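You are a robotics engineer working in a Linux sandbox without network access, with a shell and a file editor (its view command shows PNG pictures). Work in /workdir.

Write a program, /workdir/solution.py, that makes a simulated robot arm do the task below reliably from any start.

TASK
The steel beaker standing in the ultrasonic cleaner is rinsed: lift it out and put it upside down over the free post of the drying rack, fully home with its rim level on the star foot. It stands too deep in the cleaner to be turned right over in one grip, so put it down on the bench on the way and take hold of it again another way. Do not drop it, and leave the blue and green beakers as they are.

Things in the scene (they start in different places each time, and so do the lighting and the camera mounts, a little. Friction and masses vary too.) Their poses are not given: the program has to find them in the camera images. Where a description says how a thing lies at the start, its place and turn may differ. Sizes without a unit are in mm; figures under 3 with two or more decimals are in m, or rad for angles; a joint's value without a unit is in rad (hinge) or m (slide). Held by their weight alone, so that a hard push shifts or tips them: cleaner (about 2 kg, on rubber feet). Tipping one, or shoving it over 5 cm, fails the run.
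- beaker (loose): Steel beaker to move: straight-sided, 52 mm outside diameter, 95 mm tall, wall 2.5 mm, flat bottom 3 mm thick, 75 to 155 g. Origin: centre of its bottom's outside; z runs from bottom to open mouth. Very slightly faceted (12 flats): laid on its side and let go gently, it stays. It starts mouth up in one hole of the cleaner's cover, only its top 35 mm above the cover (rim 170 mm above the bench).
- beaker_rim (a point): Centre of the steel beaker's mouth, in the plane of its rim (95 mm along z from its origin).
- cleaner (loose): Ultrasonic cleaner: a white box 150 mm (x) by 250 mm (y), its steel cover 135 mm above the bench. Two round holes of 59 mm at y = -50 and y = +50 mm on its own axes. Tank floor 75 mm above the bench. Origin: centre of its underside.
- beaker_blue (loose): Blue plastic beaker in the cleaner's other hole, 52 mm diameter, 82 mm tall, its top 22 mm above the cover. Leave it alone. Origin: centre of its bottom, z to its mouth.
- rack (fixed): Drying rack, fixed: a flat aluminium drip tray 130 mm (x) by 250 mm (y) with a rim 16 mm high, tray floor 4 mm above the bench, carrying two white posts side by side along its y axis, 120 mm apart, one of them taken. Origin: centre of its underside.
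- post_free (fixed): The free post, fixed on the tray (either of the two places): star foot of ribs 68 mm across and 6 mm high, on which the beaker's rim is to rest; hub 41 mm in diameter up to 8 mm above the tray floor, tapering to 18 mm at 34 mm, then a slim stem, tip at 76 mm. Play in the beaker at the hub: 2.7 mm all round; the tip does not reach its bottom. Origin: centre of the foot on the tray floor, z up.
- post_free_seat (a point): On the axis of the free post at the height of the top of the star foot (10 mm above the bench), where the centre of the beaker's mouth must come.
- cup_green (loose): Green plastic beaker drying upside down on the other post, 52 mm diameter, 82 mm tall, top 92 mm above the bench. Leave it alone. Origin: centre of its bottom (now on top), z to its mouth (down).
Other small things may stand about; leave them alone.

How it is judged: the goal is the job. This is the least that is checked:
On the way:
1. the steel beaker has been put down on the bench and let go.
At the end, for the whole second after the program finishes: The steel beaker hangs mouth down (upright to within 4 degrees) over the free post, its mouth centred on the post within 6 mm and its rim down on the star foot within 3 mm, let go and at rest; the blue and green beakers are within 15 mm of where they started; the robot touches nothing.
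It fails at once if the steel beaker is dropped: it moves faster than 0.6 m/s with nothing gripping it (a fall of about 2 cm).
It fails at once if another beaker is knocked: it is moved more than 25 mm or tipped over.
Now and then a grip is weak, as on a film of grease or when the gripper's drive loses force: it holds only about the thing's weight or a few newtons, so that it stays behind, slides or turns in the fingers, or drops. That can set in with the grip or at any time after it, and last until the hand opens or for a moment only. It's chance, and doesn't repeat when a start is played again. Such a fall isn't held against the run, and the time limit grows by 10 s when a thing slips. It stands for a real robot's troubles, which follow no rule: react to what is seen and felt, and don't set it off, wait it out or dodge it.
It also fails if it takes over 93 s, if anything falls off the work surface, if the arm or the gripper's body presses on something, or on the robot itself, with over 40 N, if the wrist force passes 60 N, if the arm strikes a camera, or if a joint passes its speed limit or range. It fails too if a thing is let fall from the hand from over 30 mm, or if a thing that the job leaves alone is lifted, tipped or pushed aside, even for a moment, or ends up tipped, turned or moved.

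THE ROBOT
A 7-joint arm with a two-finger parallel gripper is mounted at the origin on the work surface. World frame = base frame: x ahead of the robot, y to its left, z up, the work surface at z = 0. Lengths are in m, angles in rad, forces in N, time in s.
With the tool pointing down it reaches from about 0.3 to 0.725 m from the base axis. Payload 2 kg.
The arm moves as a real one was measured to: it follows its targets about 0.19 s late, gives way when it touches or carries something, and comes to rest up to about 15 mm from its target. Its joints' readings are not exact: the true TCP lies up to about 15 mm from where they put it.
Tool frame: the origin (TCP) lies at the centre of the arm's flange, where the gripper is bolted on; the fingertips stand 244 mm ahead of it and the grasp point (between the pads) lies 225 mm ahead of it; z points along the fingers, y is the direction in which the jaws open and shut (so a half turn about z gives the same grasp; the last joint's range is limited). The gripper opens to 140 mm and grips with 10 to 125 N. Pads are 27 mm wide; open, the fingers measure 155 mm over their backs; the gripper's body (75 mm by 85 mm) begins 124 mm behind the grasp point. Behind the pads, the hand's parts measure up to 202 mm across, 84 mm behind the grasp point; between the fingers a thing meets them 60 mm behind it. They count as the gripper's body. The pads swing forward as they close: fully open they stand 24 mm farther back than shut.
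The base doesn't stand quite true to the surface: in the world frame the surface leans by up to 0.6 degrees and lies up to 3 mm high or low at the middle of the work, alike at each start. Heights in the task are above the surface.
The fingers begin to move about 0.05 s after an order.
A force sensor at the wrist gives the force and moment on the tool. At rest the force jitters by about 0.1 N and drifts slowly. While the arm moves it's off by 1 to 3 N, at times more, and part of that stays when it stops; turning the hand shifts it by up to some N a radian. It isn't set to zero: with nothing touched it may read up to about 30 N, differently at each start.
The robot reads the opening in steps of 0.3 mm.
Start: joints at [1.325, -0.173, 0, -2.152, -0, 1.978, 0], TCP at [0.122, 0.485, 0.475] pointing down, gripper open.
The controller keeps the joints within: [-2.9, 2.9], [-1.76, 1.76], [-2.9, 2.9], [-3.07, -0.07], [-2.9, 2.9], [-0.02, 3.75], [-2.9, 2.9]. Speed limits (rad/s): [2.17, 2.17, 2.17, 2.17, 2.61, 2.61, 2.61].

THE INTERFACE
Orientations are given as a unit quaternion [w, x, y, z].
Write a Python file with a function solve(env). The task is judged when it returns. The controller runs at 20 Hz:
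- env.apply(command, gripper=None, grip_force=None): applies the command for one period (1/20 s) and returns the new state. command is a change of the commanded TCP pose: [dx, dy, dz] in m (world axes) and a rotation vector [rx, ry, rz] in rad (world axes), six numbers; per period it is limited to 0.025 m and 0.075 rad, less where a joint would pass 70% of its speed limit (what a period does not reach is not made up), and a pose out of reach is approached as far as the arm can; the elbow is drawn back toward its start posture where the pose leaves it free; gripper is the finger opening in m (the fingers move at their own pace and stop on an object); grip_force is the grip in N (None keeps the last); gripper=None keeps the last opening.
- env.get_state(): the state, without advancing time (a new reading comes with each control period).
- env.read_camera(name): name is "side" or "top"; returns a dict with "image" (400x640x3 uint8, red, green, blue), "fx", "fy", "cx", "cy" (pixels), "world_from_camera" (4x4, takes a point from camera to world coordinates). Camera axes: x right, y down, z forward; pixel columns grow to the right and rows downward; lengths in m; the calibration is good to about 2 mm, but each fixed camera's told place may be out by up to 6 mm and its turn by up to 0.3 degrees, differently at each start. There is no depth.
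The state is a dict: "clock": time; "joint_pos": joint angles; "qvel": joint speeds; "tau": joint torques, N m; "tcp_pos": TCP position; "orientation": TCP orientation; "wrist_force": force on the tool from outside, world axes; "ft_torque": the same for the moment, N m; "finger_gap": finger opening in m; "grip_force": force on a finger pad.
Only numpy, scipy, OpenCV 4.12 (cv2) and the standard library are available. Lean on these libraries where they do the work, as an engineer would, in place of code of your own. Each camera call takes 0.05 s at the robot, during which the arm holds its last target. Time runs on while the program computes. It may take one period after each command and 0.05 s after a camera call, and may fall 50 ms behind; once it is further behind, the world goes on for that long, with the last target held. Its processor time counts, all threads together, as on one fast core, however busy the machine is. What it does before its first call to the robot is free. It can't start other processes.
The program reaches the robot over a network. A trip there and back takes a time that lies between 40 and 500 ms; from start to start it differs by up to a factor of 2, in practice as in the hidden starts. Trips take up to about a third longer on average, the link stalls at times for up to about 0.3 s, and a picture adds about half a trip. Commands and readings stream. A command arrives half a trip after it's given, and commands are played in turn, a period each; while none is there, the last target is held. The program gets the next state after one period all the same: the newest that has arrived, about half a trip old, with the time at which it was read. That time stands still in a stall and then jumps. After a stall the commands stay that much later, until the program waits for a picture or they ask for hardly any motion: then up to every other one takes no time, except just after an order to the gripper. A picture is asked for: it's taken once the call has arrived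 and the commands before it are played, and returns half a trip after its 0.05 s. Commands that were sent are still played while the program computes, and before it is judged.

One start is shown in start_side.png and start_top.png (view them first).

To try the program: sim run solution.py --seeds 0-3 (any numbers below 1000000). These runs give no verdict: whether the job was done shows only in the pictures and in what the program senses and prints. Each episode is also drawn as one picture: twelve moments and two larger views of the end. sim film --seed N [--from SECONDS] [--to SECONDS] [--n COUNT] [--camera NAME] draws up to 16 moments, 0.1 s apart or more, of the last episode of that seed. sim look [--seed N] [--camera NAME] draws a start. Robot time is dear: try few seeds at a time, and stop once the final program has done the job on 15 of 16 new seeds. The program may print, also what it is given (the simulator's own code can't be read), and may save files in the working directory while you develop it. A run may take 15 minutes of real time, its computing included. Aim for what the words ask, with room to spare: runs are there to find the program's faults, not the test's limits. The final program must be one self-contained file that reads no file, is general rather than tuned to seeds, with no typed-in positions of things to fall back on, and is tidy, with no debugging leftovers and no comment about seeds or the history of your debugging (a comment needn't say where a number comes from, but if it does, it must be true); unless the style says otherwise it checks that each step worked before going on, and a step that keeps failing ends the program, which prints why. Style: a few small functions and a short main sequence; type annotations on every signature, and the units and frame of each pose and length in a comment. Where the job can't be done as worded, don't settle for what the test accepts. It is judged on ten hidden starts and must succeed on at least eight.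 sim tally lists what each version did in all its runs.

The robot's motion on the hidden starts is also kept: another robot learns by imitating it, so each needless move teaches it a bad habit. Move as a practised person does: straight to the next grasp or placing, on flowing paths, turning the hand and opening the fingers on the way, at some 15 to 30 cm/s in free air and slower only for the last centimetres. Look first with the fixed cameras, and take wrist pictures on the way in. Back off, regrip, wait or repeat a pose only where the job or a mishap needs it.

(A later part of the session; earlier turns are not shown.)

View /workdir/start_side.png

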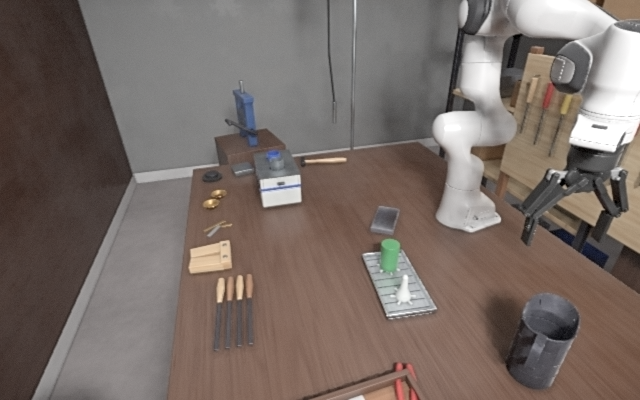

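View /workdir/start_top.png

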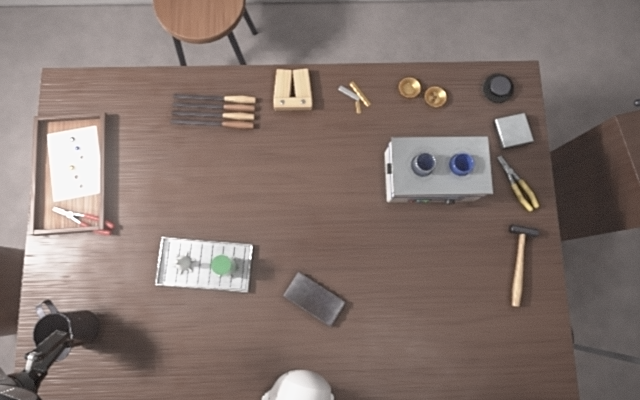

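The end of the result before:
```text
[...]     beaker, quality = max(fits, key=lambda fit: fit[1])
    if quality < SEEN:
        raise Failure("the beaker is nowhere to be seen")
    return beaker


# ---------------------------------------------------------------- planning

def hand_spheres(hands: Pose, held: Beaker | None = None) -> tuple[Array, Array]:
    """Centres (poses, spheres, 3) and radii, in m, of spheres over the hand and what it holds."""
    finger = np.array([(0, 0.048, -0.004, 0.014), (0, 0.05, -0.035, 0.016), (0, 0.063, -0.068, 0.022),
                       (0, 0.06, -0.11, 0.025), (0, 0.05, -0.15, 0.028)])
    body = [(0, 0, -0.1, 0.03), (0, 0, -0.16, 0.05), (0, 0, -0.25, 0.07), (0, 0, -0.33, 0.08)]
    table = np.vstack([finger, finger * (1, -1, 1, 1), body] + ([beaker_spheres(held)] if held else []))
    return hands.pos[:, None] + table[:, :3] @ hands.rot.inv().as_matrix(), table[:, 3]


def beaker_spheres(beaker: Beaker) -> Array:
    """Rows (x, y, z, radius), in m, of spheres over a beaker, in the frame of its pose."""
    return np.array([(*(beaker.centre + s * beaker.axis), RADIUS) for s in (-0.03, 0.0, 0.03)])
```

```bash
cd /workdir; python dev/show.py data/i_11.txt data/j_68.txt; cat > dev/t8.py <<'E'
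import sys;sys.path.insert(0,'.')
from solution import *;import solution as S;from viz import *;import pickle,glob
o=[];bf=S.best_fit;ctx={}
def w(sc,*a):
    r=bf(sc,*a);g=np.linspace(-.04,.04,41);ctx['m']=sc(np.column_stack(combinations(-g,-g))).reshape(41,41);ctx['q']=r[1];return r
S.best_fit=w
def hand(s):R=Rotation.from_quat(s['orientation'],scalar_first=True);return Pose(s['tcp_pos']+R.apply([0,0,.225]),R)
for f in sorted(glob.glob('data/[b-z]_*.pkl')):
    r=pickle.load(open(f,'rb'));sh=r['shots'];st=View(sh[0][1])
    for kind,n,k,p,a,g,q in r['ev']:
        if kind!='f':continue
        _,d,s=sh[n-1];v=View(d);v.ignore_unchanged(st);v.ignore(v.arm_mask(s['joint_pos']));h=hand(s);dd=finger_shift(v,h,g)
        Ls=[cv2.convexHull(v.project(h.pos+dd+h.rot.apply(b)).astype(np.float32))[:,0] for b in finger_boxes(g)[[0,5]]]
        im=crop(v,h.pos-.04*h.rot.apply(FINGER_AXIS),[np.r_[l,l[:1]] for l in Ls],(80,80),2,f"{f[5:10]} {ctx['q']:.2f} {dd[0]*1e3:.0f},{dd[1]*1e3:.0f}")
        o.append(np.hstack([im,cv2.applyColorMap(cv2.resize((ctx['m']*600).clip(0,255).astype(np.uint8),(160,160)),cv2.COLORMAP_JET)]))
sheet(o,6,'looks/z2.png')
E
python dev/t8.py
```

View /workdir/looks/z.png

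View /workdir/looks/z2.png

View /workdir/looks/p.png

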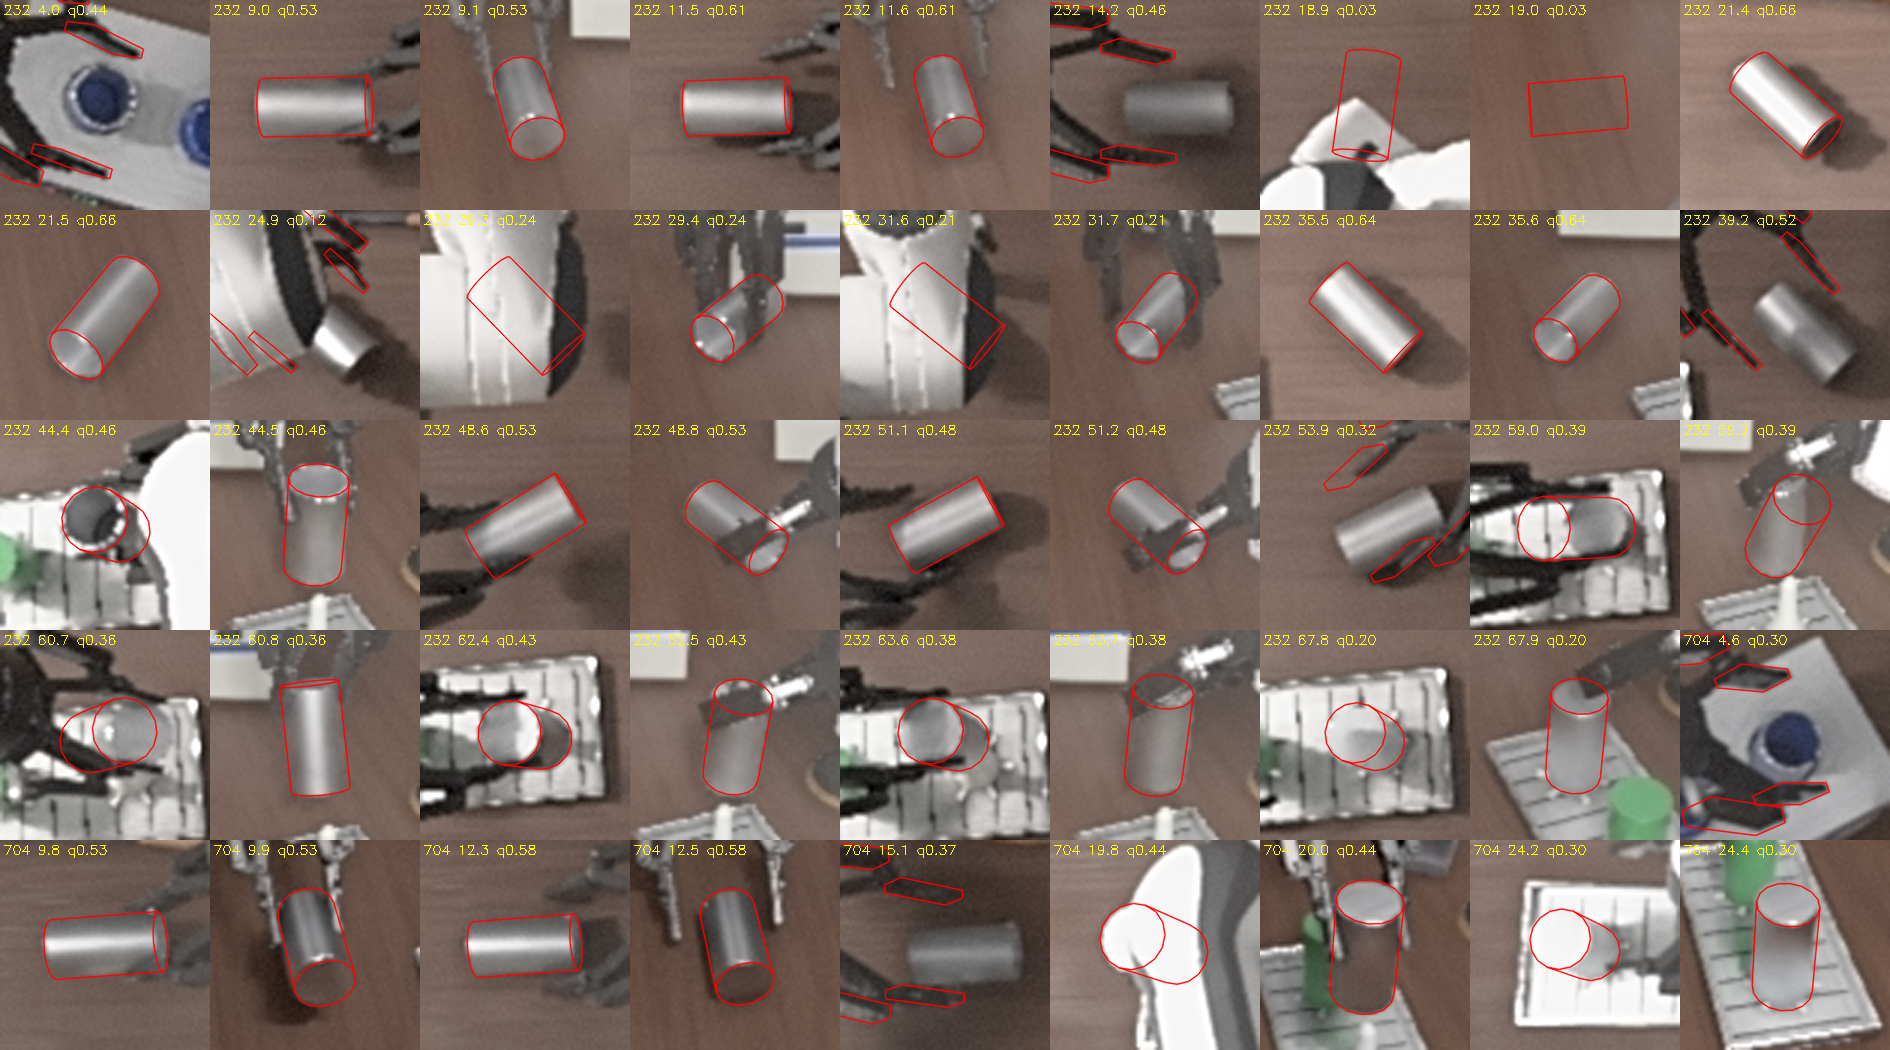

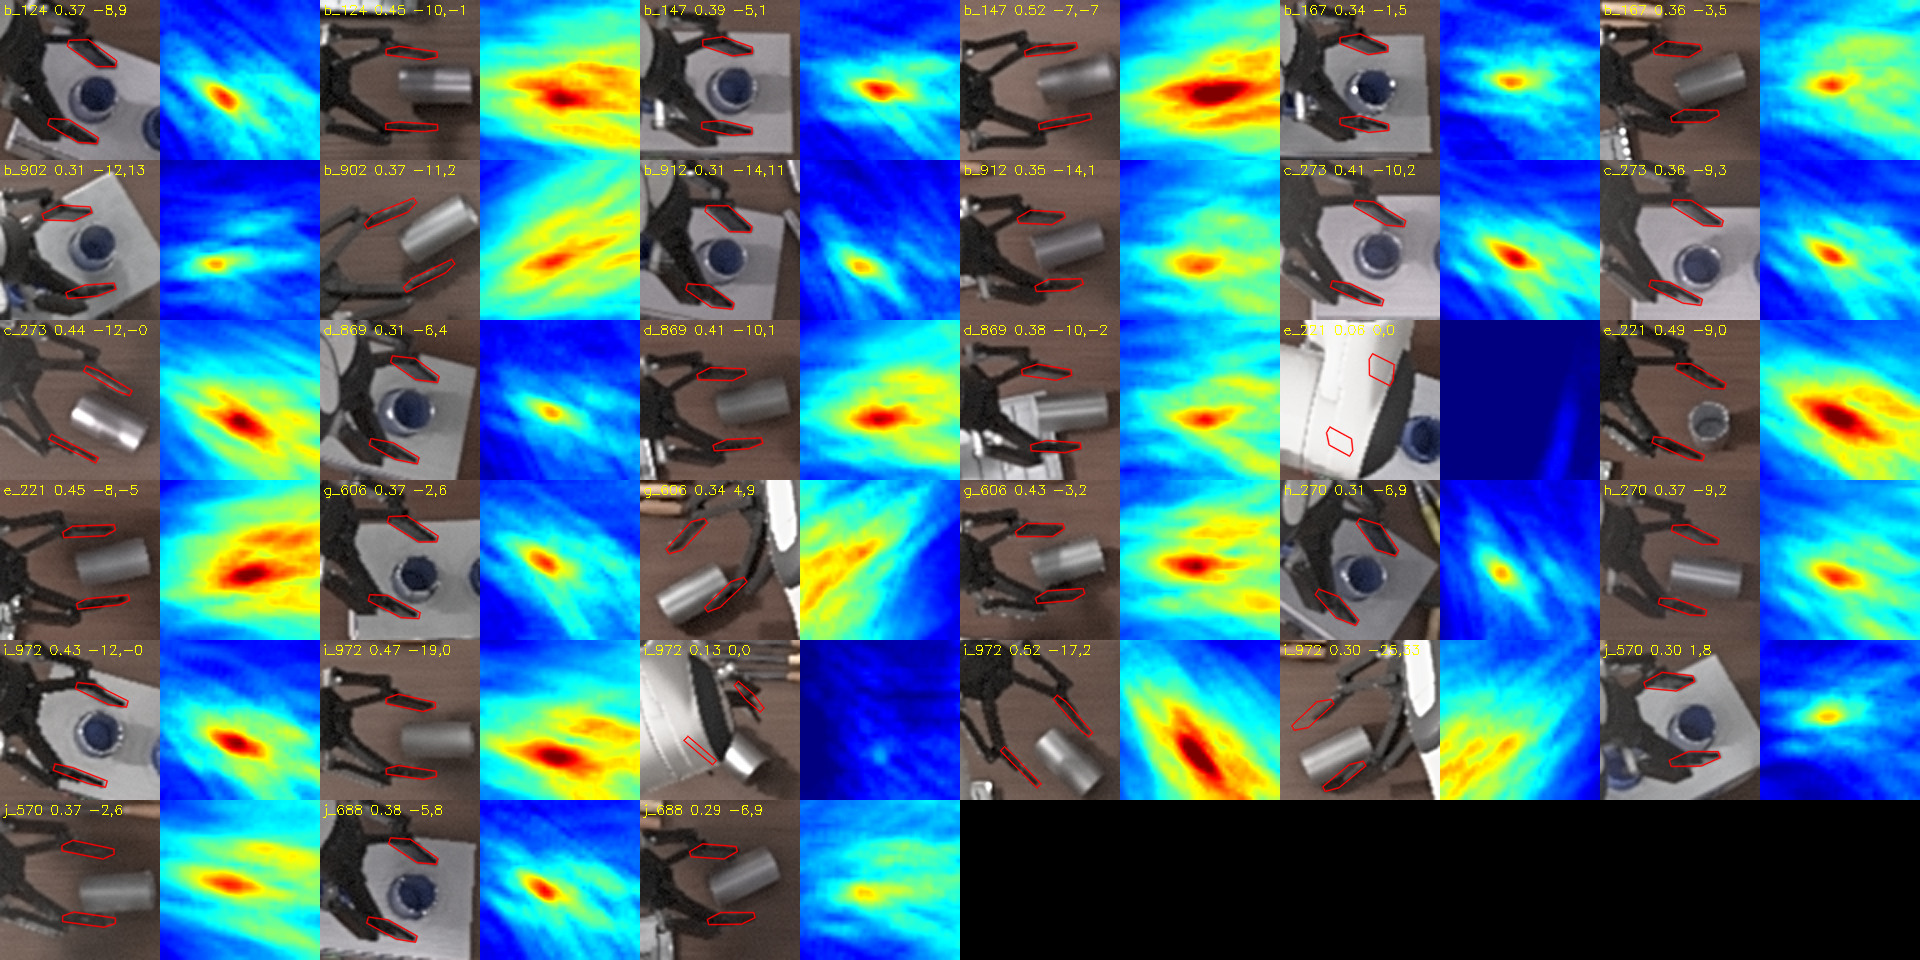

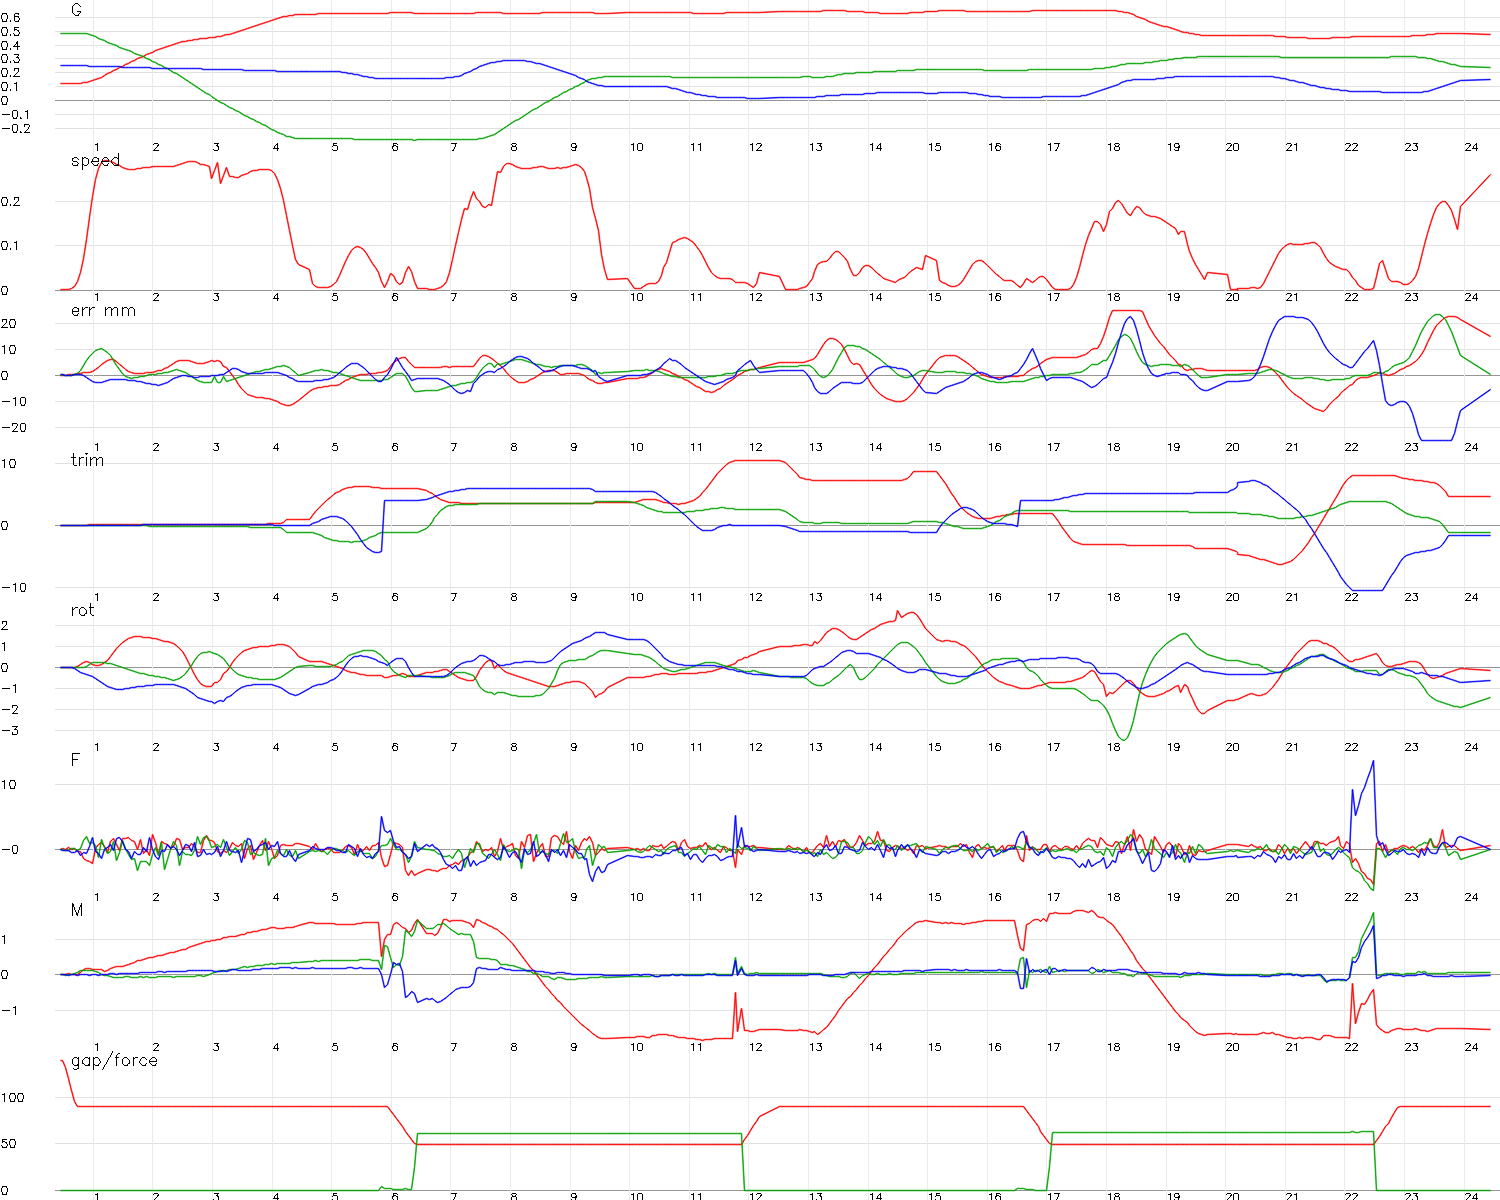

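```bash
cd /workdir; PYTHONPATH=dev python - <<'E'
from ed import Ed
with Ed() as e:
    e.span("def best_fit(","def colour_spot",'''def best_fit(score: Callable[[Array], Array], spread: list[float], tries: int,
             doubt: float = 0.0) -> tuple[Array, float]:
    """The best-scoring parameters within +-`spread` and their score, less `doubt` at a full spread."""
    def cost(columns: Array) -> Array:
        return doubt * np.sum((columns.T / spread) ** 2, axis=1) - score(columns.T)

    rng = np.random.default_rng(0)
    samples = rng.uniform(-1, 1, (tries, len(spread))) * spread
    result = differential_evolution(
        cost, [(-s, s) for s in spread], init=samples[np.argsort(cost(samples.T))[:30]],
        maxiter=25, tol=1e-3, mutation=(0.4, 0.8), recombination=0.9,
        vectorized=True, updating="deferred", polish=False, rng=rng)
    return result.x, -float(result.fun)


''')
    e.rep("[0.035] * 2, 500)","[0.03] * 2, 500, 0.07)")
    e.span("    best, quality = best_fit(\n        lambda p: beaker_match","    return posed(best)","    best, quality = best_fit(lambda p: beaker_match(views, posed(p)), spread, tries, 0.02)\n")
    e.rep("SEEN, CLEARLY_SEEN = 0.16, 0.33           # levels of View.match","FAINTLY_SEEN, SEEN, CLEARLY_SEEN = 0.11, 0.2, 0.33  # levels of View.match")
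    e.rep("0.1], 500)\n        return beaker if quality > SEEN","0.1], 500)\n        return beaker if quality > FAINTLY_SEEN")
    e.rep("    cost, _ = rate(scene, joints, holding_at(held, goal, jaws), CAMERAS)\n","    hands = holding_at(held, goal, jaws)\n    cost, postures = rate(scene, joints, hands.raised(POST_HOVER), CAMERAS)\n    cost += rate(scene, postures, hands, ())[0]\n")
    e.rep("0.105 if on_post else 0.075","POST_HOVER if on_post else BENCH_HOVER")
    e.rep("MAX_GRIPS, MAX_P","POST_HOVER, BENCH_HOVER = 0.105, 0.075    # m above its place at which the held beaker is looked at\nMAX_GRIPS, MAX_P")
    e.rep("np.clip(1 - aside.min(axis=1) / 0.04, 0, 3)","np.clip(2 - aside.min(axis=1) / 0.02, 0, 4)")
E
python - <<'E'
import sys;sys.path[:0]=['.','dev']
from solution import *;from viz import *;import pickle
o=[]
for name,i in(('j_5704',8),('j_6887',8),('b_90217',8),('d_86932',-4),('b_90217',3),('j_5704',2),('b_124',8),('g_606',9)):
    n,d,s=pickle.load(open(f'data/{name}.pkl','rb'))['shots'][i];v=View(d);cs,_=cv2.findContours(v.arm_mask(s['joint_pos']),cv2.RETR_LIST,cv2.CHAIN_APPROX_NONE)
    o.append(crop(v,s['tcp_pos'],[c[:,0].astype(float) for c in cs],(320,320),1.4,name))
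sheet(o,4,'looks/z.png')
E
```

View /workdir/looks/z.png

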